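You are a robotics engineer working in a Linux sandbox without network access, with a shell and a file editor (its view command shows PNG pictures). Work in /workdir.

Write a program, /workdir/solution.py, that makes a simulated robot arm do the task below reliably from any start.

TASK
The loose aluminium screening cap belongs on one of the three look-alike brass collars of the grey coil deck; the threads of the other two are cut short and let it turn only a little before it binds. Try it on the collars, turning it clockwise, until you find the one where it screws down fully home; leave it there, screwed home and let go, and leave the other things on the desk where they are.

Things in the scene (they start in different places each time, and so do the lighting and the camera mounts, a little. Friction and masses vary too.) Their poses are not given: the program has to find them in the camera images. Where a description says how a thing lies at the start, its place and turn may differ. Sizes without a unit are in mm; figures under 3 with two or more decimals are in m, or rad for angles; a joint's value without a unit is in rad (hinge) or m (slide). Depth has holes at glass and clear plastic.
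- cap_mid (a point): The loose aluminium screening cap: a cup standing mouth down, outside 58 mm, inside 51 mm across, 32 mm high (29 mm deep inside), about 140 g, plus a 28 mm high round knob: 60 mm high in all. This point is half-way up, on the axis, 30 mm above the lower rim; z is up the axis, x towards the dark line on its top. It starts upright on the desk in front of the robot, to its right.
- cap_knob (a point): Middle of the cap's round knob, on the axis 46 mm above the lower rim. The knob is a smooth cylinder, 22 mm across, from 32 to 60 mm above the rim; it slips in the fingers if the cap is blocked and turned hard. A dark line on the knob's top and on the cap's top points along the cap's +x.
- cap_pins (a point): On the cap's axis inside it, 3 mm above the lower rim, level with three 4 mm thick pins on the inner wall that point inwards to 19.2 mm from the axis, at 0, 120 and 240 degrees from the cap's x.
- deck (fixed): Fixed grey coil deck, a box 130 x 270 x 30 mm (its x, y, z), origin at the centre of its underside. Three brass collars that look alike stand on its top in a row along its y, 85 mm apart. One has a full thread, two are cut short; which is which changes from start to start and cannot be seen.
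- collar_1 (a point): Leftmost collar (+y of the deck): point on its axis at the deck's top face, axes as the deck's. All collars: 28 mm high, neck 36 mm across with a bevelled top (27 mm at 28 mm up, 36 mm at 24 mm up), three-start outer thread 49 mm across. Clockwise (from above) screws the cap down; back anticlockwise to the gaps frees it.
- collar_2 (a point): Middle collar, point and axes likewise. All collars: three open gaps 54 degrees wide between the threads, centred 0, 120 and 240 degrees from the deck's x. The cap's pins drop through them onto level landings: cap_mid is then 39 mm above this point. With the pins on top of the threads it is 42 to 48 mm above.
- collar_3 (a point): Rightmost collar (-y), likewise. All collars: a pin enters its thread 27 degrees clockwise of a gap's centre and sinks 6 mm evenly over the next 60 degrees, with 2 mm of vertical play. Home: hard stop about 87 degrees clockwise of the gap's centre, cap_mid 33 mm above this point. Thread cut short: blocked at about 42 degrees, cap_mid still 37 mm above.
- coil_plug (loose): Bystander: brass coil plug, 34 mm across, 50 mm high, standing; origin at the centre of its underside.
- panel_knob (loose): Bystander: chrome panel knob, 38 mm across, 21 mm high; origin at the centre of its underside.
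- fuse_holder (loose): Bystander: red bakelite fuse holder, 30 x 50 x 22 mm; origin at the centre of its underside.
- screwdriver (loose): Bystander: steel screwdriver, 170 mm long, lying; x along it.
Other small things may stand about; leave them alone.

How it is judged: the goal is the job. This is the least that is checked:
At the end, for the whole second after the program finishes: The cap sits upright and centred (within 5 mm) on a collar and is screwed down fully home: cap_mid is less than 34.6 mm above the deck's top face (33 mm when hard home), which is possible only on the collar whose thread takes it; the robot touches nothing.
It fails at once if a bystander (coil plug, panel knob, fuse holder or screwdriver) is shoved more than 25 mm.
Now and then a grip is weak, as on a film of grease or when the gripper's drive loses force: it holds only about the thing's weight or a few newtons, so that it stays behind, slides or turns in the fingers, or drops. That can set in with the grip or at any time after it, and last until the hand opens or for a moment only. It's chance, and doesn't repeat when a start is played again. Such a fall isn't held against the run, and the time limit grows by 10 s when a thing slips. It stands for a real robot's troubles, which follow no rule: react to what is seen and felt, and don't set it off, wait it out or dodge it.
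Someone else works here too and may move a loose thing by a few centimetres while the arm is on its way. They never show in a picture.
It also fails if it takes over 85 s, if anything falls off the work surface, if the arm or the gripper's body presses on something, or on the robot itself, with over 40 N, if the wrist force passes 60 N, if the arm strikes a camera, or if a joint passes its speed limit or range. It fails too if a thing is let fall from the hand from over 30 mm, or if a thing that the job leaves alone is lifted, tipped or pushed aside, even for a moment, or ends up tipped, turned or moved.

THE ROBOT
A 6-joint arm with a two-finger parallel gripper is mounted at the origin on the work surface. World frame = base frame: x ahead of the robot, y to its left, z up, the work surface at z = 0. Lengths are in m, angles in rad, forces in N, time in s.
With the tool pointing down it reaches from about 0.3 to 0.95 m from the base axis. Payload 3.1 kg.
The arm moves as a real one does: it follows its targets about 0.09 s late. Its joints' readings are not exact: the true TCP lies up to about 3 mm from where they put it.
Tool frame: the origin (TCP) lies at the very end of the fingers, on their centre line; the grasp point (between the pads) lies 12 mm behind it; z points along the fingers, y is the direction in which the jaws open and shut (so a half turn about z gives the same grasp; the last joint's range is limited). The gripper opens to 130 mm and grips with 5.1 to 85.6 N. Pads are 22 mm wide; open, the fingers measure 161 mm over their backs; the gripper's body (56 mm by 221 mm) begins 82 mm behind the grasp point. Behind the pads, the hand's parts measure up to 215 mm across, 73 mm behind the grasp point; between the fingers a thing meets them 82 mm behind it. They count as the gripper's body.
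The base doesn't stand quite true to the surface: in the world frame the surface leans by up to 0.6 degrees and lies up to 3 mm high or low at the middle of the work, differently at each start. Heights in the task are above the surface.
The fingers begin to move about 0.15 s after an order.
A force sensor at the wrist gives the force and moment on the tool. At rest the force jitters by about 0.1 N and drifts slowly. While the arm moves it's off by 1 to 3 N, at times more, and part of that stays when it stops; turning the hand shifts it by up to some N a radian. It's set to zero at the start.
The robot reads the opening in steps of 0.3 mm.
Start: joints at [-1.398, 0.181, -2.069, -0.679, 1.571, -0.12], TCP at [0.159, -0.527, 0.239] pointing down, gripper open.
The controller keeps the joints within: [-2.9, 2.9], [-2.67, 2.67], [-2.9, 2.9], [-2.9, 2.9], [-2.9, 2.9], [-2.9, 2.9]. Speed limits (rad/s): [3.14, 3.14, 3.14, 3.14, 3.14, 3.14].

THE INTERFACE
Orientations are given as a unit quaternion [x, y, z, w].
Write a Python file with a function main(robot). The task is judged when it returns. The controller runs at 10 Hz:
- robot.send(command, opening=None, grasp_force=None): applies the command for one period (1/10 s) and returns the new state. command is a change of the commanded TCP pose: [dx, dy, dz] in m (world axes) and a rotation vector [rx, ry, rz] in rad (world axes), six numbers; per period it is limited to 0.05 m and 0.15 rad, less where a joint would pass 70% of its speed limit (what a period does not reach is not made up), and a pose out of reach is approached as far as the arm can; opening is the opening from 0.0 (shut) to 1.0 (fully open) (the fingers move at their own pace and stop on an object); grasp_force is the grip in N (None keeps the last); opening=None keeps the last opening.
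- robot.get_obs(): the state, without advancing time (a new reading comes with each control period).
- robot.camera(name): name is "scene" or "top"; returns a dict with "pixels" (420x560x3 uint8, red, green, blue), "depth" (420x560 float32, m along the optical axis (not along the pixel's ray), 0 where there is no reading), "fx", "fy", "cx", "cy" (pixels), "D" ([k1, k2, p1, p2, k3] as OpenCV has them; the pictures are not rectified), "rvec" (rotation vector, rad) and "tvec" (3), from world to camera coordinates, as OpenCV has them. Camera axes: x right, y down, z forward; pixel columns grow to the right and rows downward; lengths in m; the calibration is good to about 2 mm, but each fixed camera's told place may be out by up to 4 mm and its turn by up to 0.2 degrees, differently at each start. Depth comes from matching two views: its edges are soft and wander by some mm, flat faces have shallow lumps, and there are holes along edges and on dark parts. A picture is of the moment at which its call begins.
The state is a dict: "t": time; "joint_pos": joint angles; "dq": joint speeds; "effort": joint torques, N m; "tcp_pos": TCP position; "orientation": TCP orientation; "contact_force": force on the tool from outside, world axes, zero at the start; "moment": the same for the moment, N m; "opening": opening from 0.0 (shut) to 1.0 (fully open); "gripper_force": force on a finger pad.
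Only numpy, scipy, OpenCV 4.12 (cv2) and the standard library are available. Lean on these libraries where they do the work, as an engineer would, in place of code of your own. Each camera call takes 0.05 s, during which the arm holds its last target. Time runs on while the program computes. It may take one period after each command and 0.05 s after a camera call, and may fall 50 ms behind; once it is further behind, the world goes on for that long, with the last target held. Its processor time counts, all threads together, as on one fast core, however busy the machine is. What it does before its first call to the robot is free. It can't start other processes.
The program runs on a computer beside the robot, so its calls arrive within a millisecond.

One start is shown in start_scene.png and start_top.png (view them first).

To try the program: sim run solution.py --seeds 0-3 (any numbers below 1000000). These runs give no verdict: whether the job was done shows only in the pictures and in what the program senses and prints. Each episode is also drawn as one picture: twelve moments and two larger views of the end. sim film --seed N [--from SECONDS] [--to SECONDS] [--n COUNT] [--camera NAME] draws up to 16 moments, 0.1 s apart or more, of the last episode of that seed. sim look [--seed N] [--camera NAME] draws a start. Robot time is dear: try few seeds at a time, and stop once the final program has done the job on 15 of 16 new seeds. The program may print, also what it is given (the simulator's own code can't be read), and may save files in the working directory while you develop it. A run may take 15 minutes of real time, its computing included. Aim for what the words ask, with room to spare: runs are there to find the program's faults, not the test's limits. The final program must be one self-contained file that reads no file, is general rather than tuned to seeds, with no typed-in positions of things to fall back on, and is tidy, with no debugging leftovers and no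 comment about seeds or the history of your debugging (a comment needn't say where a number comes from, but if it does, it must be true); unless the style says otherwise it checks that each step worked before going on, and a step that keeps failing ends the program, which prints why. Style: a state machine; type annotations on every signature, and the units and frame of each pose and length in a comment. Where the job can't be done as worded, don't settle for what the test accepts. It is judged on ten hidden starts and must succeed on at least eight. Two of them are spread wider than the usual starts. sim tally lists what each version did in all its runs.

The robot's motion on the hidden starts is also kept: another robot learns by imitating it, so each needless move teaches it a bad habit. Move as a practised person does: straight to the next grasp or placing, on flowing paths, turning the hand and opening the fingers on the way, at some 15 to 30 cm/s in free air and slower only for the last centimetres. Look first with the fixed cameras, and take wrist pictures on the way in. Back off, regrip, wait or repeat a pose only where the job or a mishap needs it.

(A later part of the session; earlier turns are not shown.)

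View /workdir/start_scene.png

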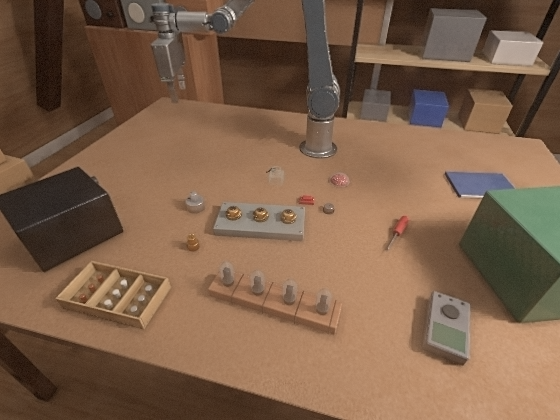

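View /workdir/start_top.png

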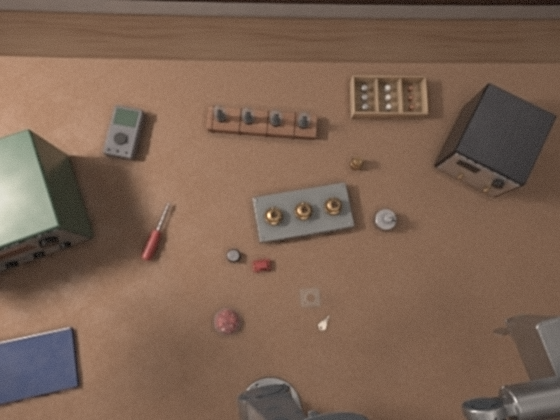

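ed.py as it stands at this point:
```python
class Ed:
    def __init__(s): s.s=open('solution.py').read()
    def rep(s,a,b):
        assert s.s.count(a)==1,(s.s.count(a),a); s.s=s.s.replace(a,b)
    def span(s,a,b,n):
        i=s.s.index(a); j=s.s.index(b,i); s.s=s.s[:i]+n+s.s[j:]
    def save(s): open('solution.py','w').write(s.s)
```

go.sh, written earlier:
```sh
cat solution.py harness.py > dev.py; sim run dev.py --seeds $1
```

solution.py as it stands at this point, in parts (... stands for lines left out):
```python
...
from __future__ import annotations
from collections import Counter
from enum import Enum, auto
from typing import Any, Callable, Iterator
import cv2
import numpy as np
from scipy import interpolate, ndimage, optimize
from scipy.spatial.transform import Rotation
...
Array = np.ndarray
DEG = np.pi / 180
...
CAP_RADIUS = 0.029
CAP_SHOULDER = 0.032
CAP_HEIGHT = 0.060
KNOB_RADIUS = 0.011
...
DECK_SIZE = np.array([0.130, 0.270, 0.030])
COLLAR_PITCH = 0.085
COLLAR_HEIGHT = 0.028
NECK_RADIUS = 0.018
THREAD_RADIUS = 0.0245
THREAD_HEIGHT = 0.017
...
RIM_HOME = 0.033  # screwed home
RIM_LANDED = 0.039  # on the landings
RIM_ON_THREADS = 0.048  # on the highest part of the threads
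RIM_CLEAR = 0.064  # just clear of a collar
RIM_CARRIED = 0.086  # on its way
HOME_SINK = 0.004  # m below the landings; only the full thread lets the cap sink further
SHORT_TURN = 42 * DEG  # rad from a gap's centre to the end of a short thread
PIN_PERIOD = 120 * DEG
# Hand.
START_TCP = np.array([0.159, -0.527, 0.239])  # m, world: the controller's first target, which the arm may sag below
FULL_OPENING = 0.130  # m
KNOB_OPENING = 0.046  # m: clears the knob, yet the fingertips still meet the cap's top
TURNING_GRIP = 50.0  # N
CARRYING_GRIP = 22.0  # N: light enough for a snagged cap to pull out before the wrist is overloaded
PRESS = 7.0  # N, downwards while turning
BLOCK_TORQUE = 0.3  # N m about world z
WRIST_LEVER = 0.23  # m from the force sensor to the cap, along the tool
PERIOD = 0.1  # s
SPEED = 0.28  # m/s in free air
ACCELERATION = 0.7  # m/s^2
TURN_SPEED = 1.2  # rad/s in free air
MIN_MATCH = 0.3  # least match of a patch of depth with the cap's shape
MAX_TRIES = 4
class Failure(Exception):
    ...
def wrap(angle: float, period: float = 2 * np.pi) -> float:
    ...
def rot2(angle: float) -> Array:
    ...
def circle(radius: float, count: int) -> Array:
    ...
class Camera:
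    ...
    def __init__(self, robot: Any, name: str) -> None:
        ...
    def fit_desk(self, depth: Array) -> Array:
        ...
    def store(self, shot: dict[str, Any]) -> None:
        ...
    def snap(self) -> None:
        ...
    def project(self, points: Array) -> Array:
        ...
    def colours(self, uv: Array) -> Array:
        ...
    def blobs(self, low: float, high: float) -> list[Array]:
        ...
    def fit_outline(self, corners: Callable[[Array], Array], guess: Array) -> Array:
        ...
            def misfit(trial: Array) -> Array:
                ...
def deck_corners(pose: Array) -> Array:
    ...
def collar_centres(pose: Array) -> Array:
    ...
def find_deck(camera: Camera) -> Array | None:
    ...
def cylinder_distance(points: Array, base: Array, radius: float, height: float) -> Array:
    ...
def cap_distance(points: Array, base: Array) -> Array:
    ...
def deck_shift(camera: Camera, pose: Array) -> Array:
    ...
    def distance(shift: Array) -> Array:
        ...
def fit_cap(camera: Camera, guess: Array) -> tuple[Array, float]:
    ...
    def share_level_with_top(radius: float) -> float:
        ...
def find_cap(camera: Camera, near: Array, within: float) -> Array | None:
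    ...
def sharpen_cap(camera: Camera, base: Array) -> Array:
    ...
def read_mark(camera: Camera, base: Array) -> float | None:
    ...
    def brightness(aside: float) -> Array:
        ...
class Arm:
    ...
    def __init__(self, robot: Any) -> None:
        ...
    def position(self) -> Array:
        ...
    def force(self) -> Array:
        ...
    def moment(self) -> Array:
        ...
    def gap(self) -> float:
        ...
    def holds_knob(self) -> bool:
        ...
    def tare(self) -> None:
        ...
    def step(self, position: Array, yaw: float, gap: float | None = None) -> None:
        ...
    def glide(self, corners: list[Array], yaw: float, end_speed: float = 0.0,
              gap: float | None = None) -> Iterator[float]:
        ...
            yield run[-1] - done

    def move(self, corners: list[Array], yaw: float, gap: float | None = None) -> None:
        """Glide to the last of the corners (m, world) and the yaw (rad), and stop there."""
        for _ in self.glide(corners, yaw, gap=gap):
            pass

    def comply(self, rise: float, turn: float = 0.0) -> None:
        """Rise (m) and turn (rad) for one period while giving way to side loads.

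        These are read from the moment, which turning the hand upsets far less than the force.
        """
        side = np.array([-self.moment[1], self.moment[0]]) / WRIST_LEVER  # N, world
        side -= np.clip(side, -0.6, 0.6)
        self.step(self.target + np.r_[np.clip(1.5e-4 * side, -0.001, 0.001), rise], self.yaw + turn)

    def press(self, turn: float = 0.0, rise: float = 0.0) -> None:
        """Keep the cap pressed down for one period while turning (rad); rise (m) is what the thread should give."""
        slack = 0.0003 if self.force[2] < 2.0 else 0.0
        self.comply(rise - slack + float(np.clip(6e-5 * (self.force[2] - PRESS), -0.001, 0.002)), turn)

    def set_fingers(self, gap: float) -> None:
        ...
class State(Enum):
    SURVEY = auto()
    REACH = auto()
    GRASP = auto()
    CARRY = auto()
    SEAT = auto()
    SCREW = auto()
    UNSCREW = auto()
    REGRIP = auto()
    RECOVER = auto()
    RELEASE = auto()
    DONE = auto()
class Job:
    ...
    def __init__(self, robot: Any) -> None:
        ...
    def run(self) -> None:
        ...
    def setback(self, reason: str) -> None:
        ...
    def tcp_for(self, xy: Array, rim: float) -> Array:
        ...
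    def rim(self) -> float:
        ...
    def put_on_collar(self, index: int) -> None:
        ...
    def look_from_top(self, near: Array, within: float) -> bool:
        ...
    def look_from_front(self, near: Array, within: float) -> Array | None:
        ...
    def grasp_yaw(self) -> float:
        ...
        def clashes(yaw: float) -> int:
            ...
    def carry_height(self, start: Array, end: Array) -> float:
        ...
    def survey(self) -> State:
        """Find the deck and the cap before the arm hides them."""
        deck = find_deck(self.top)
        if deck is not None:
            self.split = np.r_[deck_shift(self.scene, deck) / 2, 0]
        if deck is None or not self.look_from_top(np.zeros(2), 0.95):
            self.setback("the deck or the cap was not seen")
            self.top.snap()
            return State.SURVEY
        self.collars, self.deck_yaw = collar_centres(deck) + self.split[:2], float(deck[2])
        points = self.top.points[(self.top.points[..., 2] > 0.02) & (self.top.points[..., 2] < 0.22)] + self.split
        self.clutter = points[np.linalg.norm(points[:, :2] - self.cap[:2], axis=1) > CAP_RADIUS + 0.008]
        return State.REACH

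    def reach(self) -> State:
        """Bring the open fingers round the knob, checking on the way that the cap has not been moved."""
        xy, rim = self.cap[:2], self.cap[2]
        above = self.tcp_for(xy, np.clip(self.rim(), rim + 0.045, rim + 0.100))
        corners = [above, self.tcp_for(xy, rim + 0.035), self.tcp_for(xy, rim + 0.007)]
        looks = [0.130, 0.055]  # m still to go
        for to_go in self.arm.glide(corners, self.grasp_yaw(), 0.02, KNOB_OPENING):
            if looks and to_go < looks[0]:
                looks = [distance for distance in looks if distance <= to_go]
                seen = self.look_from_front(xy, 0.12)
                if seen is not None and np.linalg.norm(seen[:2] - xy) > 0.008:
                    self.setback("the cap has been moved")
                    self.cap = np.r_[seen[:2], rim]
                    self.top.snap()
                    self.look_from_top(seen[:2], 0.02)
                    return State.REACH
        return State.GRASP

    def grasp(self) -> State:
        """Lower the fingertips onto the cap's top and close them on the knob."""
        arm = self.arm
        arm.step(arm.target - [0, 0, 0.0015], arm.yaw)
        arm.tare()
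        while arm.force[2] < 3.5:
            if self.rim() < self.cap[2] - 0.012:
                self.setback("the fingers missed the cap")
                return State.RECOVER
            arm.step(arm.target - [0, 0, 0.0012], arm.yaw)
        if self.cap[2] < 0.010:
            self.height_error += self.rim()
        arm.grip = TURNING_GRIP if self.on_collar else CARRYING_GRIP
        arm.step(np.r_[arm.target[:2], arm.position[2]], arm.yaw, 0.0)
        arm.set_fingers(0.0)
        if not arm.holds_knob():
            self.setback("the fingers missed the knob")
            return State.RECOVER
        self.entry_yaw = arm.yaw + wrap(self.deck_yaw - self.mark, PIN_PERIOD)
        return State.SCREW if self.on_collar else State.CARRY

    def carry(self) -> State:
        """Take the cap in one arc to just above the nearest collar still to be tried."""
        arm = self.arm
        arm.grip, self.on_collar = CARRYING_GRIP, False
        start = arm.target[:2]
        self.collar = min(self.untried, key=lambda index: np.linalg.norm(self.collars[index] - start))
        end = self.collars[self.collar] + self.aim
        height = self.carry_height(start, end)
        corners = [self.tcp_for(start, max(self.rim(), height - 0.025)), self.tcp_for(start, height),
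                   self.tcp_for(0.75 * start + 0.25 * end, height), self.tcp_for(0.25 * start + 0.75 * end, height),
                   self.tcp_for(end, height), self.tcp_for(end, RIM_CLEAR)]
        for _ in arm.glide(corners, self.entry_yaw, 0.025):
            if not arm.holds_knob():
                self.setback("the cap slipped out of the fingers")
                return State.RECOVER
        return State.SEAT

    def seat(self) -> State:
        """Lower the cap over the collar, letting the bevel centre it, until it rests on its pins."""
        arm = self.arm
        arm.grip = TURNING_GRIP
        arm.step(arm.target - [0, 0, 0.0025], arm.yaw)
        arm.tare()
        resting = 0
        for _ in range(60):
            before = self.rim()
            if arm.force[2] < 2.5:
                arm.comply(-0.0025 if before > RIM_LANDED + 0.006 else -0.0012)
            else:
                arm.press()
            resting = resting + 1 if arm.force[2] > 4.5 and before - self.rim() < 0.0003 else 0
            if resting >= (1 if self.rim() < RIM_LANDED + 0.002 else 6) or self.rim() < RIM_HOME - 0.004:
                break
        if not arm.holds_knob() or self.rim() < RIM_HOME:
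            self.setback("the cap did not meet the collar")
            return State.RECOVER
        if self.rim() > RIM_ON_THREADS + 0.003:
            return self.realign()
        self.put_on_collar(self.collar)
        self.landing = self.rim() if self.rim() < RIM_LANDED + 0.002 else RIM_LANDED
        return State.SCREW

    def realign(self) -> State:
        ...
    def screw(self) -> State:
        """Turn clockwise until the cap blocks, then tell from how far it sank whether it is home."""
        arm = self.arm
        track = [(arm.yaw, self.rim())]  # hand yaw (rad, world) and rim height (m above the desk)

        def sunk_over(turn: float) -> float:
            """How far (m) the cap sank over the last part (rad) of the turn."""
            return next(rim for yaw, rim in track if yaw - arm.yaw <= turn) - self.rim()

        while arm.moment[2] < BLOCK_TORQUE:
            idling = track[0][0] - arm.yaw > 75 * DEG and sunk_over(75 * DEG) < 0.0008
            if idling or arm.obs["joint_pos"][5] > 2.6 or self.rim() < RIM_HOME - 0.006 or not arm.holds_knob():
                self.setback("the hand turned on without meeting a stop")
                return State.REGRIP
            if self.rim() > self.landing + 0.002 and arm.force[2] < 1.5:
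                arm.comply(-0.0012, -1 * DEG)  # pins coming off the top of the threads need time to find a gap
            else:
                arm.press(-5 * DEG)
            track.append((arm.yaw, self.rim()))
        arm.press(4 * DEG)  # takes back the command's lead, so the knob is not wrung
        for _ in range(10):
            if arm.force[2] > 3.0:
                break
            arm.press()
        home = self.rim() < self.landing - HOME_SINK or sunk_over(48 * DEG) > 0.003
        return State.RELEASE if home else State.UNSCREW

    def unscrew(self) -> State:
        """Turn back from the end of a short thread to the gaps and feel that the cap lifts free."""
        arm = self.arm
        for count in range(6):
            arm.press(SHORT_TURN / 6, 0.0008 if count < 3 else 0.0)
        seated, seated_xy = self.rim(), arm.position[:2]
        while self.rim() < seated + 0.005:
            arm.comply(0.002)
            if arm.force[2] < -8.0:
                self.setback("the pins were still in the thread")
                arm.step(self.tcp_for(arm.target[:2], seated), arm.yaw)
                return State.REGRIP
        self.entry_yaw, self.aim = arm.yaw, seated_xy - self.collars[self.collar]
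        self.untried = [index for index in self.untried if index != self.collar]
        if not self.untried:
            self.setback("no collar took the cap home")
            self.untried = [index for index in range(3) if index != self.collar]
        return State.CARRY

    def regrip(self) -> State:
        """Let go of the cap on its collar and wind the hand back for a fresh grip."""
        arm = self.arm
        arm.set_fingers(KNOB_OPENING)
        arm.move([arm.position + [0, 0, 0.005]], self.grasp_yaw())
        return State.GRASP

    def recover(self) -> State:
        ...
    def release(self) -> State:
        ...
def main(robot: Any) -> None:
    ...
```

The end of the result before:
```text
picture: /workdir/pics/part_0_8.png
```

```bash
cd /workdir; python - <<'E'
import pickle,glob,numpy as np
A=[];B=[]
for f in glob.glob('data/r*.pk'):
    log,_=pickle.load(open(f,'rb'))
    for a,b in zip(log,log[1:]):
        if b[0] in('screw','unscrew','seat'):
            dF=b[3]['contact_force']-a[3]['contact_force']; dM=b[3]['moment']-a[3]['moment']
            if abs(dF[2])<3: A+=[dF[0],dF[1]];B+=[-dM[1],dM[0]]
A=np.array(A);B=np.array(B);m=abs(B)>.4;print('lever',B[m]@B[m]/(A[m]@B[m]),m.sum())
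from ed import Ed
e=Ed()
e.rep("TURNING_GRIP = 50.0","TURNING_GRIP = 60.0"); e.rep("BLOCK_TORQUE = 0.3 ","BLOCK_TORQUE = 0.42 ")
e.span("    def comply(","    def press(",'''    def comply(self, rise: float, turn: float = 0.0, slide: Array | float = 0.0) -> None:
        """Rise (m), turn (rad) and slide (m, world xy) for one period while giving way to side loads.

        These are read from the moment, which turning the hand upsets far less than the force.
        """
        side = np.array([-self.moment[1], self.moment[0]]) / WRIST_LEVER  # N, world
        side -= np.clip(side, -0.6, 0.6)
        self.step(self.target + np.r_[slide + np.clip(1.5e-4 * side, -0.001, 0.001), rise], self.yaw + turn)

    def contact_offset(self) -> Array:
        """Where the cap is being held up (m, world xy, from the tool's axis); needs a few newtons of pressing."""
        return (np.array([-self.moment[1], self.moment[0]]) - WRIST_LEVER * self.force[:2]) / self.force[2]

''')
e.span("        resting = 0\n","        if not arm.holds_knob() or self.rim() < RIM_HOME:",'''        caught = 0
        while caught < 14 and self.rim() > RIM_HOME - 0.002:
            if arm.force[2] < 3.0:
                arm.comply(-0.0025 if self.rim() > RIM_LANDED + 0.006 and not caught else -0.0012)
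            elif self.rim() < RIM_LANDED + 0.002:
                break
            else:  # A pin or the rim has caught on the collar: that side has to move outwards to get past.
                caught += 1
                offset = arm.contact_offset()
                arm.comply(6e-5 * (arm.force[2] - PRESS), slide=0.0009 * offset / max(np.linalg.norm(offset), 0.015))
''')
e.span("        track = [(arm.yaw","            if idling or",'''        level, level_yaw = self.rim(), arm.yaw  # m above the desk and rad, world, when the cap last sank
        while arm.moment[2] < BLOCK_TORQUE:
            if self.rim() < level - 0.0008:
                level, level_yaw = self.rim(), arm.yaw
            idling = level_yaw - arm.yaw > 80 * DEG
''')
e.rep("[5] > 2.6","[5] > 2.7")
e.rep("            track.append((arm.yaw, self.rim()))\n","")
e.span("        home = self.rim() <","    def unscrew",'''        if self.rim() > self.landing + 0.001:
            self.setback("the cap hangs too low in the fingers to judge its height")
            return State.REGRIP
        return State.RELEASE if self.rim() < self.landing - HOME_SINK else State.UNSCREW

''')
e.rep('''        arm.move([arm.position + [0, 0, 0.005]], self.grasp_yaw())
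''','''        arm.move([arm.target + [0, 0, 0.006]], arm.yaw)
        arm.move([np.r_[self.cap[:2], arm.target[2] + 0.001]], self.grasp_yaw())
''')
e.rep("        self.entry_yaw = arm.yaw + wrap(self.deck_yaw - self.mark, PIN_PERIOD)\n","        self.entry_yaw = arm.yaw + self.deck_yaw - self.mark\n")
e.rep("        for _ in arm.glide(corners, self.entry_yaw, 0.025):",'''        # Of the three yaws that put the pins over the gaps, take the nearest that leaves the wrist room to screw.
        bearing = max(np.arctan2(y, x) for x, y in self.collars[self.untried])
        least = max(arm.yaw - PIN_PERIOD / 2, bearing - (36 if len(self.untried) == 3 else 54) * DEG)
        for _ in arm.glide(corners, least + (self.entry_yaw - least) % PIN_PERIOD, 0.025):''')
e.rep('''                    self.top.snap()
                    self.look_from_top(seen[:2], 0.02)
''','')
e.save()
E
sh go.sh 8-15 2>&1 | grep -v -e drawn -e survey -e release
```

```text
lever 0.24351586680763834 83
seed 8: ran (16.57 s, 0.07 s of it while the program computed)
  peaks (forces smoothed over 0.04 s; joint_speed as a share of its limit): {'wrist_N': 13.47, 'joint_speed': 0.39}; upsets: ['cap was moved 16 mm at 1.7 s']
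  printed:
    2.0 s: the cap has been moved
      4.0 grasp    rim 0.1 yaw 4 (+0) gf 23 herr 0.5 gap 21.5 e [1.4 1.6 0.1]
      7.8 seat     rim 39.8 yaw -8 (+0) gf 62 c0 off [1.3 4.9] Fz -1..14
      8.9 screw    rim 37.9 yaw -54 (-46) gf 64 c0 off [1.  2.7] Fz 2..6
      9.9 unscrew  rim 44.9 yaw -12 (+42) gf 63 c0 off [-0.3  3.2] Fz -1..12
     12.3 seat     rim 39.4 yaw -12 (+0) gf 61 c1 off [1.5 3.1] Fz -0..7
     14.2 screw    rim 33.7 yaw -98 (-86) gf 61 c1 off [-0.3  2.7] Fz 0..13
    The cap is home on collar_2, its middle seen 32.5 mm above the deck.
    tag 29677
seed 9: ran (19.37 s, 0.07 s of it while the program computed)
  peaks (forces smoothed over 0.04 s; joint_speed as a share of its limit): {'wrist_N': 16.0, 'joint_speed': 0.48}; upsets: ['cap was moved 22 mm at 1.5 s']
  printed:
    1.7 s: the cap has been moved
      3.4 grasp    rim 0.1 yaw 2 (+0) gf 25 herr 0.7 gap 21.5 e [ 1.2 -0.1  0.1]
      6.2 seat     rim 39.6 yaw -38 (+0) gf 61 c0 off [-0.1  0.5] Fz -2..3
      7.3 screw    rim 38.1 yaw -84 (-46) gf 63 c0 off [0.9 2.5] Fz 1..9
      8.3 unscrew  rim 44.6 yaw -42 (+42) gf 60 c0 off [-2.3  2. ] Fz -1..16
     10.7 seat     rim 39.0 yaw -42 (+0) gf 60 c1 off [-0.9  2. ] Fz -0..6
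     11.8 screw    rim 38.2 yaw -88 (-46) gf 62 c1 off [0.5 3.9] Fz -1..10
     12.8 unscrew  rim 45.0 yaw -46 (+42) gf 60 c1 off [-2.7  3. ] Fz -0..18
     15.1 seat     rim 39.7 yaw -46 (+0) gf 60 c2 off [-1.3  3.2] Fz 0..5
     17.0 screw    rim 33.0 yaw -132 (-86) gf 61 c2 off [3.  2.7] Fz 0..10
    The cap is home on collar_1, its middle seen 32.6 mm above the deck.
    tag 17257
seed 10: ran (15.62 s, 0.07 s of it while the program computed)
  peaks (forces smoothed over 0.04 s; joint_speed as a share of its limit): {'wrist_N': 11.11, 'joint_speed': 0.4}
  printed:
      4.0 grasp    rim 0.1 yaw 1 (+0) gf 24 herr 2.4 gap 21.5 e [ 0.6 -0.6  0.1]
      6.9 seat     rim 38.8 yaw 75 (+0) gf 60 c0 off [ 0.8 -0.4] Fz -2..7
      7.9 screw    rim 38.4 yaw 34 (-41) gf 63 c0 off [ 0.9 -0.7] Fz -1..13
      8.9 unscrew  rim 44.7 yaw 76 (+42) gf 61 c0 off [ 0.9 -0.5] Fz 0..14
     11.3 seat     rim 38.6 yaw 76 (+0) gf 60 c1 off [ 1.6 -0.1] Fz -0..4
     13.3 screw    rim 32.4 yaw -15 (-91) gf 66 c1 off [ 0.8 -0.4] Fz 1..10
    The cap is home on collar_2, its middle seen 33.4 mm above the deck.
    tag 21384
seed 11: ran (11.02 s, 0.07 s of it while the program computed)
  peaks (forces smoothed over 0.04 s; joint_speed as a share of its limit): {'wrist_N': 9.95, 'joint_speed': 0.28}
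  printed:
      3.7 grasp    rim 0.1 yaw -5 (+0) gf 24 herr 2.3 gap 21.5 e [1.5 0.5 0.1]
      6.9 seat     rim 39.0 yaw -12 (+0) gf 64 c0 off [-0.3  2.9] Fz -2..8
      8.7 screw    rim 33.1 yaw -93 (-81) gf 65 c0 off [3.9 7.9] Fz 1..9
    The cap is home on collar_3, its middle seen 32.8 mm above the deck.
    tag 01151
seed 12: ran (20.32 s, 0.07 s of it while the program computed)
  peaks (forces smoothed over 0.04 s; joint_speed as a share of its limit): {'wrist_N': 11.95, 'joint_speed': 0.4}
  printed:
      3.7 grasp    rim 0.0 yaw 1 (+0) gf 22 herr 2.4 gap 21.5 e [0.7 0.2 0. ]
      7.0 seat     rim 38.8 yaw 25 (+0) gf 60 c0 off [0.2 0.4] Fz -1..4
      8.1 screw    rim 37.4 yaw -21 (-46) gf 65 c0 off [-0.2  0.4] Fz 0..9
      9.1 unscrew  rim 43.7 yaw 21 (+42) gf 62 c0 off [-1.1  0.7] Fz -1..14
     11.5 seat     rim 38.8 yaw 21 (+0) gf 60 c1 off [-0.1  0.2] Fz -0..4
     12.6 screw    rim 37.2 yaw -25 (-46) gf 65 c1 off [ 0.2 -0. ] Fz 3..7
     13.7 unscrew  rim 45.3 yaw 17 (+42) gf 62 c1 off [-0.6  0.4] Fz -1..15
     16.1 seat     rim 38.8 yaw 17 (+0) gf 61 c2 off [0.3 0.5] Fz -0..4
     18.0 screw    rim 32.8 yaw -69 (-86) gf 64 c2 off [-0.6 -0.6] Fz 1..7
    The cap is home on collar_1, its middle seen 32.8 mm above the deck.
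    tag 14612
seed 13: ran (20.97 s, 0.07 s of it while the program computed)
  peaks (forces smoothed over 0.04 s; joint_speed as a share of its limit): {'wrist_N': 13.18, 'joint_speed': 0.39}; upsets: ['cap was moved 32 mm at 1.2 s']
  printed:
    1.8 s: the cap has been moved
      3.9 grasp    rim 0.2 yaw 11 (+0) gf 26 herr -2.4 gap 21.5 e [2.2 1.  0.1]
      7.4 seat     rim 38.9 yaw 28 (+0) gf 62 c0 off [-0.2 -1.2] Fz -2..8
      8.5 screw    rim 37.8 yaw -18 (-46) gf 65 c0 off [-2.3  2.5] Fz -1..13
      9.6 unscrew  rim 45.5 yaw 24 (+42) gf 62 c0 off [-3.  -1.1] Fz -2..11
     12.0 seat     rim 39.0 yaw 24 (+0) gf 61 c1 off [-2.2 -1.2] Fz 0..5
     13.1 screw    rim 37.9 yaw -22 (-46) gf 63 c1 off [-3.7  3.2] Fz -1..14
     14.2 unscrew  rim 46.2 yaw 20 (+42) gf 62 c1 off [-4.1 -0.7] Fz -1..12
     16.6 seat     rim 39.0 yaw 20 (+0) gf 61 c2 off [-3.4 -1.1] Fz -1..5
     18.6 screw    rim 33.3 yaw -71 (-91) gf 68 c2 off [0.3 7.6] Fz 1..13
    The cap is home on collar_1, its middle seen 32.9 mm above the deck.
    tag 00342
seed 14: ran (16.52 s, 0.07 s of it while the program computed)
  peaks (forces smoothed over 0.04 s; joint_speed as a share of its limit): {'wrist_N': 13.5, 'joint_speed': 0.4}
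  printed:
      3.7 grasp    rim 0.1 yaw 10 (+0) gf 25 herr -0.7 gap 21.5 e [-0.3 -1.5  0.1]
      7.8 seat     rim 38.0 yaw 27 (+0) gf 62 c0 off [ 2.1 -0.3] Fz -2..15
      8.8 screw    rim 37.0 yaw -14 (-41) gf 66 c0 off [ 2.3 -1.3] Fz -1..12
      9.8 unscrew  rim 44.2 yaw 28 (+42) gf 62 c0 off [ 2.2 -1.9] Fz 0..12
     12.3 seat     rim 38.0 yaw 28 (+0) gf 60 c1 off [ 3.2 -1.2] Fz -0..6
     14.2 screw    rim 32.1 yaw -58 (-86) gf 63 c1 off [ 2.4 -2. ] Fz 1..9
    The cap is home on collar_2, its middle seen 33.4 mm above the deck.
    tag 03760
seed 15: ran (16.32 s, 0.07 s of it while the program computed)
  peaks (forces smoothed over 0.04 s; joint_speed as a share of its limit): {'wrist_N': 13.13, 'joint_speed': 0.39}
  printed:
      3.8 grasp    rim 0.1 yaw 6 (+0) gf 26 herr 0.5 gap 21.5 e [-0.6 -1.9  0.1]
      7.5 seat     rim 38.3 yaw 71 (+0) gf 61 c0 off [1.4 0.3] Fz -1..12
      8.6 screw    rim 37.2 yaw 30 (-41) gf 62 c0 off [0.4 0.5] Fz -1..14
      9.6 unscrew  rim 43.9 yaw 72 (+42) gf 60 c0 off [0.8 0. ] Fz -1..12
     12.0 seat     rim 38.4 yaw 72 (+0) gf 60 c1 off [1.2 0.7] Fz -1..3
     14.0 screw    rim 32.3 yaw -19 (-91) gf 63 c1 off [-0.1  2.2] Fz 1..9
    The cap is home on collar_2, its middle seen 33.2 mm above the deck.
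    tag 08605
8 run
```

```bash
cd /workdir; sed -i 's/WRIST_LEVER = 0.23/WRIST_LEVER = 0.24/' solution.py; cat > fault.py <<'E'

import json
_send=Rec.send
def send(s,c,**k):
    if not hasattr(s,'f'):
        s.f=json.load(open('/workdir/fault.json')).get('%05d'%(abs(s.pics[0][3]['tvec'][0])*1e6%1e5)); s.left=None; s.n=0
    if s.f:
        st,at,dur,gap=s.f
        if s.left is None and s.state==st:
            s.n+=1
            if s.n>=at: s.left=dur; print('   FAULT',s.f,'t',s.job.arm.obs['t'],s.job.arm.position.round(3))
        if s.left is not None:
            if k.get('opening'): s.f=None
            elif s.left<=0 or (s.state=='carry' and s.job.rim()>s.job.cap[2]+.03 and dur>50): k['opening']=0; s.f=None
            else: k['opening']=gap/130; s.left-=1
    return _send(s,c,**k)
Rec.send=send
E
cat > gof.sh <<'E'
cat solution.py harness.py fault.py > devf.py; sim run devf.py --seeds $1 | grep -v -e survey
E
echo '{"17257":["carry",1,99,24],"21384":["screw",3,99,24],"01151":["carry",8,2,25],"14612":["unscrew",1,6,24],"00342":["unscrew",1,99,24],"03760":["carry",29,2,25]}' > fault.json; sh gof.sh 9-14
```

```text
seed 9: ran (22.22 s, 0.07 s of it while the program computed)
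  peaks (forces smoothed over 0.04 s; joint_speed as a share of its limit): {'wrist_N': 14.48, 'joint_speed': 0.5}; upsets: ['cap was moved 22 mm at 1.5 s']
  printed:
    1.7 s: the cap has been moved
      3.4 grasp    rim 0.1 yaw 2 (+0) gf 25 herr 0.7 gap 21.5 e [ 1.2 -0.1  0.1]
       FAULT ['carry', 1, 99, 24] t 3.425 [ 0.415 -0.267  0.033]
    4.0 s: the cap slipped out of the fingers
      4.4 recover  rim 75.1 yaw -6 (+0) gf 0 
      6.3 grasp    rim 0.1 yaw 2 (+0) gf 24 herr 0.7 gap 21.5 e [ 1.  -0.4  0.1]
      9.1 seat     rim 39.1 yaw -38 (+0) gf 61 c0 off [0.4 0.1] Fz -2..6
     10.2 screw    rim 37.9 yaw -84 (-46) gf 61 c0 off [1.1 1.1] Fz 1..8
     11.2 unscrew  rim 44.3 yaw -42 (+42) gf 61 c0 off [-0.6  0.6] Fz -1..16
     13.6 seat     rim 39.0 yaw -42 (+0) gf 60 c1 off [0.5 0.7] Fz 0..6
     14.7 screw    rim 37.9 yaw -88 (-46) gf 62 c1 off [0.7 1.9] Fz -1..10
     15.7 unscrew  rim 44.9 yaw -46 (+42) gf 61 c1 off [-1.7  1.2] Fz -1..16
     18.0 seat     rim 39.8 yaw -46 (+0) gf 60 c2 off [-0.2  2. ] Fz -0..5
     19.9 screw    rim 33.2 yaw -132 (-86) gf 62 c2 off [1.5 1.2] Fz 1..9
    The cap is home on collar_1, its middle seen 33.2 mm above the deck.
     20.9 release  rim 98.2 yaw -132 (+0) gf 0 
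    tag 17257
seed 10: ran (20.77 s, 0.07 s of it while the program computed)
  peaks (forces smoothed over 0.04 s; joint_speed as a share of its limit): {'wrist_N': 20.29, 'joint_speed': 0.39}
  printed:
      4.0 grasp    rim 0.1 yaw 1 (+0) gf 24 herr 2.4 gap 21.5 e [ 0.6 -0.6  0.1]
      6.9 seat     rim 38.7 yaw 75 (+0) gf 60 c0 off [ 0.8 -0.4] Fz -2..7
       FAULT ['screw', 3, 99, 24] t 7.075 [ 0.595 -0.085  0.072]
      8.7 screw    rim 37.2 yaw -6 (-81) gf 8 c0 off [-2.  -1.1] Fz 2..20
      9.7 unscrew  rim 44.4 yaw 36 (+42) gf 0 c0 off [-4.4  0. ] Fz 1..5
    10.3 s: the cap slipped out of the fingers
     10.7 recover  rim 94.8 yaw 36 (+0) gf 0 
     12.7 grasp    rim 37.3 yaw -6 (+0) gf 61 herr 2.4 gap 20.9 e [ 0.5 -0.4  0. ]
     13.0 screw    rim 37.0 yaw -12 (-6) gf 68 c0 off [-0.1 -0.2] Fz 7..10
     14.0 unscrew  rim 43.9 yaw 30 (+42) gf 61 c0 off [-1.8 -1.5] Fz -2..8
     16.4 seat     rim 38.6 yaw 30 (+0) gf 60 c1 off [-0.5 -0.7] Fz -2..5
     18.4 screw    rim 32.8 yaw -61 (-91) gf 62 c1 off [-0.   1.6] Fz -0..9
    The cap is home on collar_2, its middle seen 33.2 mm above the deck.
     19.4 release  rim 98.2 yaw -61 (+0) gf 0 
    tag 21384
seed 11: ran (14.87 s, 0.07 s of it while the program computed)
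  peaks (forces smoothed over 0.04 s; joint_speed as a share of its limit): {'wrist_N': 11.36, 'joint_speed': 0.35}
  printed:
      3.7 grasp    rim 0.1 yaw -5 (+0) gf 24 herr 2.3 gap 21.5 e [1.5 0.5 0.1]
       FAULT ['carry', 8, 2, 25] t 4.3667 [ 0.568 -0.406  0.109]
    4.9 s: the cap slipped out of the fingers
      5.3 recover  rim 94.5 yaw -10 (+0) gf 0 
      7.7 grasp    rim -0.0 yaw 13 (+0) gf 23 herr 2.4 gap 21.5 e [ 1.2  1.6 -0. ]
     10.7 seat     rim 38.6 yaw 6 (+0) gf 61 c0 off [0.1 1.6] Fz -1..5
     12.5 screw    rim 32.6 yaw -75 (-81) gf 63 c0 off [2.7 6.7] Fz 0..10
    The cap is home on collar_3, its middle seen 31.6 mm above the deck.
     13.5 release  rim 98.8 yaw -75 (+0) gf 0 
    tag 01151
seed 12: ran (19.92 s, 0.07 s of it while the program computed)
  peaks (forces smoothed over 0.04 s; joint_speed as a share of its limit): {'wrist_N': 10.61, 'joint_speed': 0.4}
  printed:
      3.7 grasp    rim 0.0 yaw 1 (+0) gf 22 herr 2.4 gap 21.5 e [0.7 0.2 0. ]
      7.0 seat     rim 38.8 yaw 25 (+0) gf 60 c0 off [0.2 0.4] Fz -1..4
      8.1 screw    rim 37.4 yaw -21 (-46) gf 65 c0 off [-0.2  0.4] Fz 0..9
       FAULT ['unscrew', 1, 6, 24] t 8.075 [0.593 0.064 0.072]
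      9.1 unscrew  rim 43.9 yaw 21 (+42) gf 44 c0 off [-3.1  0. ] Fz 0..13
     11.4 seat     rim 40.2 yaw 21 (+0) gf 60 c1 off [-0.7  1.1] Fz -0..7
     12.3 screw    rim 38.2 yaw -15 (-36) gf 60 c1 off [-2.1  0.9] Fz 1..7
     13.3 unscrew  rim 45.1 yaw 27 (+42) gf 60 c1 off [-4.  -0.7] Fz -0..13
     15.6 seat     rim 40.1 yaw 27 (+0) gf 60 c2 off [-2.2  0.9] Fz -0..5
     17.6 screw    rim 33.7 yaw -64 (-91) gf 60 c2 off [-2.5  3. ] Fz 1..9
    The cap is home on collar_1, its middle seen 32.7 mm above the deck.
     18.6 release  rim 98.9 yaw -64 (+0) gf 0 
    tag 14612
seed 13: ran (25.82 s, 0.07 s of it while the program computed)
  peaks (forces smoothed over 0.04 s; joint_speed as a share of its limit): {'wrist_N': 14.12, 'joint_speed': 0.4}; upsets: ['cap was moved 32 mm at 1.2 s']
  printed:
    1.8 s: the cap has been moved
      3.9 grasp    rim 0.2 yaw 11 (+0) gf 26 herr -2.4 gap 21.5 e [2.2 1.  0.1]
      7.4 seat     rim 38.9 yaw 28 (+0) gf 62 c0 off [-0.2 -1.2] Fz -2..8
      8.5 screw    rim 37.8 yaw -18 (-46) gf 65 c0 off [-2.3  2.5] Fz -1..13
       FAULT ['unscrew', 1, 99, 24] t 8.525 [ 0.665 -0.098  0.07 ]
      9.5 unscrew  rim 44.2 yaw 24 (+42) gf 0 c0 off [-4.8  0.4] Fz 1..11
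    10.1 s: the cap slipped out of the fingers
     10.5 recover  rim 95.1 yaw 24 (+0) gf 0 
     12.5 grasp    rim 38.9 yaw 0 (+0) gf 60 herr -2.4 gap 20.9 e [0.6 1.1 0. ]
     13.5 screw    rim 37.3 yaw -41 (-41) gf 64 c0 off [0.7 2.8] Fz 1..8
     14.6 unscrew  rim 45.1 yaw 1 (+42) gf 61 c0 off [-1.8  0.4] Fz -3..13
     17.0 seat     rim 39.0 yaw 1 (+0) gf 60 c1 off [-0.1  1.2] Fz -2..5
     18.1 screw    rim 37.8 yaw -40 (-41) gf 61 c1 off [-0.4  3.3] Fz -0..11
     19.1 unscrew  rim 44.5 yaw 2 (+42) gf 60 c1 off [-1.8  0.8] Fz -1..14
     21.5 seat     rim 39.0 yaw 2 (+0) gf 61 c2 off [-0.   1.2] Fz -0..6
     23.5 screw    rim 33.3 yaw -89 (-91) gf 63 c2 off [2.7 4.8] Fz 1..12
    The cap is home on collar_1, its middle seen 32.7 mm above the deck.
     24.5 release  rim 99.6 yaw -89 (+0) gf 0 
    tag 00342
seed 14: ran (21.72 s, 0.07 s of it while the program computed)
  peaks (forces smoothed over 0.04 s; joint_speed as a share of its limit): {'wrist_N': 14.99, 'joint_speed': 0.4}
  printed:
      3.7 grasp    rim 0.1 yaw 10 (+0) gf 25 herr -0.7 gap 21.5 e [-0.3 -1.5  0.1]
      7.8 seat     rim 38.0 yaw 27 (+0) gf 62 c0 off [ 2.  -0.3] Fz -2..15
      8.8 screw    rim 37.1 yaw -14 (-41) gf 66 c0 off [ 2.3 -1.3] Fz -0..12
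      9.8 unscrew  rim 44.3 yaw 28 (+42) gf 62 c0 off [ 2.3 -1.9] Fz -0..12
       FAULT ['carry', 29, 2, 25] t 9.775 [0.676 0.047 0.079]
    10.3 s: the cap slipped out of the fingers
     10.7 recover  rim 94.6 yaw 28 (+0) gf 0 
     12.9 grasp    rim 38.1 yaw -12 (+0) gf 60 herr -0.7 gap 20.9 e [ 0.7 -0.2  0. ]
     14.0 screw    rim 36.6 yaw -58 (-46) gf 64 c0 off [ 1.2 -0.4] Fz 0..7
     15.1 unscrew  rim 44.4 yaw -16 (+42) gf 61 c0 off [ 0.2 -1. ] Fz -3..15
     17.5 seat     rim 38.7 yaw -16 (+0) gf 60 c1 off [ 1.  -0.1] Fz -2..3
     19.4 screw    rim 32.3 yaw -102 (-86) gf 62 c1 off [ 1.8 -0.6] Fz 1..7
    The cap is home on collar_2, its middle seen 33.2 mm above the deck.
     20.4 release  rim 97.8 yaw -102 (+0) gf 0 
    tag 03760
seed 9 drawn, picture: /workdir/pics/film_31_9.png
seed 10 drawn, picture: /workdir/pics/film_31_10.png
seed 11 drawn, picture: /workdir/pics/film_31_11.png
seed 12 drawn, picture: /workdir/pics/film_31_12.png
seed 13 drawn, picture: /workdir/pics/film_31_13.png
seed 14 drawn, picture: /workdir/pics/film_31_14.png
6 run
```

```bash
cd /workdir; python - <<'E'
import pickle,json
F={}
for t,k in(('17257',5),('21384',6),('14612',7),('03760',4)):
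    log,_=pickle.load(open(f'data/r{t}.pk','rb'))
    i=[l[0] for l in log].index('seat'); n=0
    while log[i-1-n][0]=='carry': n+=1
    F[t]=['carry',n+k,2,25]
json.dump(F,open('fault.json','w'));print(F)
E
sh gof.sh 9,10,12,14 | grep -v -e unscrew -e ' seat' -e ' screw'
```

```text
{'17257': ['carry', 21, 2, 25], '21384': ['carry', 23, 2, 25], '14612': ['carry', 28, 2, 25], '03760': ['carry', 32, 2, 25]}
seed 9: ran (25.12 s, 0.07 s of it while the program computed)
  peaks (forces smoothed over 0.04 s; joint_speed as a share of its limit): {'wrist_N': 15.97, 'joint_speed': 0.48}; upsets: ['cap was moved 22 mm at 1.5 s']
  printed:
    1.7 s: the cap has been moved
      3.4 grasp    rim 0.1 yaw 2 (+0) gf 25 herr 0.7 gap 21.5 e [ 1.2 -0.1  0.1]
       FAULT ['carry', 21, 2, 25] t 8.625 [ 0.55  -0.196  0.098]
    9.1 s: the cap slipped out of the fingers
      9.5 recover  rim 94.5 yaw -42 (+0) gf 0 
     11.7 grasp    rim 39.1 yaw 3 (+0) gf 61 herr 0.7 gap 20.9 e [ 0.7 -0.3  0. ]
    The cap is home on collar_1, its middle seen 33.8 mm above the deck.
     23.8 release  rim 98.0 yaw -96 (+0) gf 0 
    tag 17257
seed 10: ran (29.47 s, 0.07 s of it while the program computed)
  peaks (forces smoothed over 0.04 s; joint_speed as a share of its limit): {'wrist_N': 41.15, 'joint_speed': 0.39}
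  printed:
      4.0 grasp    rim 0.1 yaw 1 (+0) gf 24 herr 2.4 gap 21.5 e [ 0.6 -0.6  0.1]
    8.9 s: the pins were still in the thread
     10.8 regrip   rim 43.9 yaw -6 (-82) gf 0 
     11.8 grasp    rim 38.6 yaw -6 (+0) gf 60 herr 2.4 gap 20.9 e [ 0.4 -1.2  0. ]
       FAULT ['carry', 23, 2, 25] t 13.975 [ 0.595 -0.077  0.118]
    14.5 s: the cap slipped out of the fingers
     14.9 recover  rim 93.2 yaw 15 (+0) gf 0 
    16.5 s: the fingers missed the knob
     16.5 grasp    rim 63.7 yaw -11 (+0) gf 26 herr 2.4 gap 5.4 e [ 5.3 -8.2  7.4]
     19.0 recover  rim 181.8 yaw -11 (+0) gf 0 
    22.2 s: the fingers missed the knob
     22.2 grasp    rim 67.4 yaw -11 (+0) gf 17 herr 2.4 gap 2.1 e [ 7.1 -6.   6.7]
     22.8 recover  rim 92.5 yaw -11 (+0) gf 0 
     24.7 grasp    rim 38.4 yaw -12 (+0) gf 60 herr 2.4 gap 20.9 e [ 0.7 -1.2  0. ]
    The cap is home on collar_2, its middle seen 34.0 mm above the deck.
     28.1 release  rim 96.9 yaw -123 (+0) gf 0 
    tag 21384
seed 12: ran (14.32 s, 0.07 s of it while the program computed)
  peaks (forces smoothed over 0.04 s; joint_speed as a share of its limit): {'wrist_N': 12.28, 'joint_speed': 0.39}
  printed:
      3.7 grasp    rim 0.0 yaw 1 (+0) gf 22 herr 2.4 gap 21.5 e [0.7 0.1 0. ]
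       FAULT ['carry', 28, 2, 25] t 9.6667 [0.596 0.081 0.12 ]
    10.2 s: the cap slipped out of the fingers
    12.5 s: the cap was not seen standing upright
    12.7 s: the cap was not seen standing upright
    12.8 s: the cap was not seen standing upright
    13.0 s: the cap was not seen standing upright
    GIVE UP the cap was not seen standing upright, 4 times
    tag 14612
seed 14: ran (22.47 s, 0.07 s of it while the program computed)
  peaks (forces smoothed over 0.04 s; joint_speed as a share of its limit): {'wrist_N': 15.2, 'joint_speed': 0.4}
  printed:
      3.7 grasp    rim 0.1 yaw 10 (+0) gf 25 herr -0.7 gap 21.5 e [-0.3 -1.5  0.1]
       FAULT ['carry', 32, 2, 25] t 10.075 [0.677 0.046 0.102]
    10.6 s: the cap slipped out of the fingers
     11.0 recover  rim 94.7 yaw 28 (+0) gf 0 
     13.4 grasp    rim 38.1 yaw -12 (+0) gf 60 herr -0.7 gap 20.9 e [ 0.7 -0.1  0. ]
    The cap is home on collar_2, its middle seen 33.8 mm above the deck.
     21.1 release  rim 98.7 yaw -107 (+0) gf 0 
    tag 03760
seed 9 drawn, picture: /workdir/pics/film_35_9.png
seed 10 drawn, picture: /workdir/pics/film_35_10.png
seed 12 drawn, picture: /workdir/pics/film_35_12.png
seed 14 drawn, picture: /workdir/pics/film_35_14.png
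4 run
```

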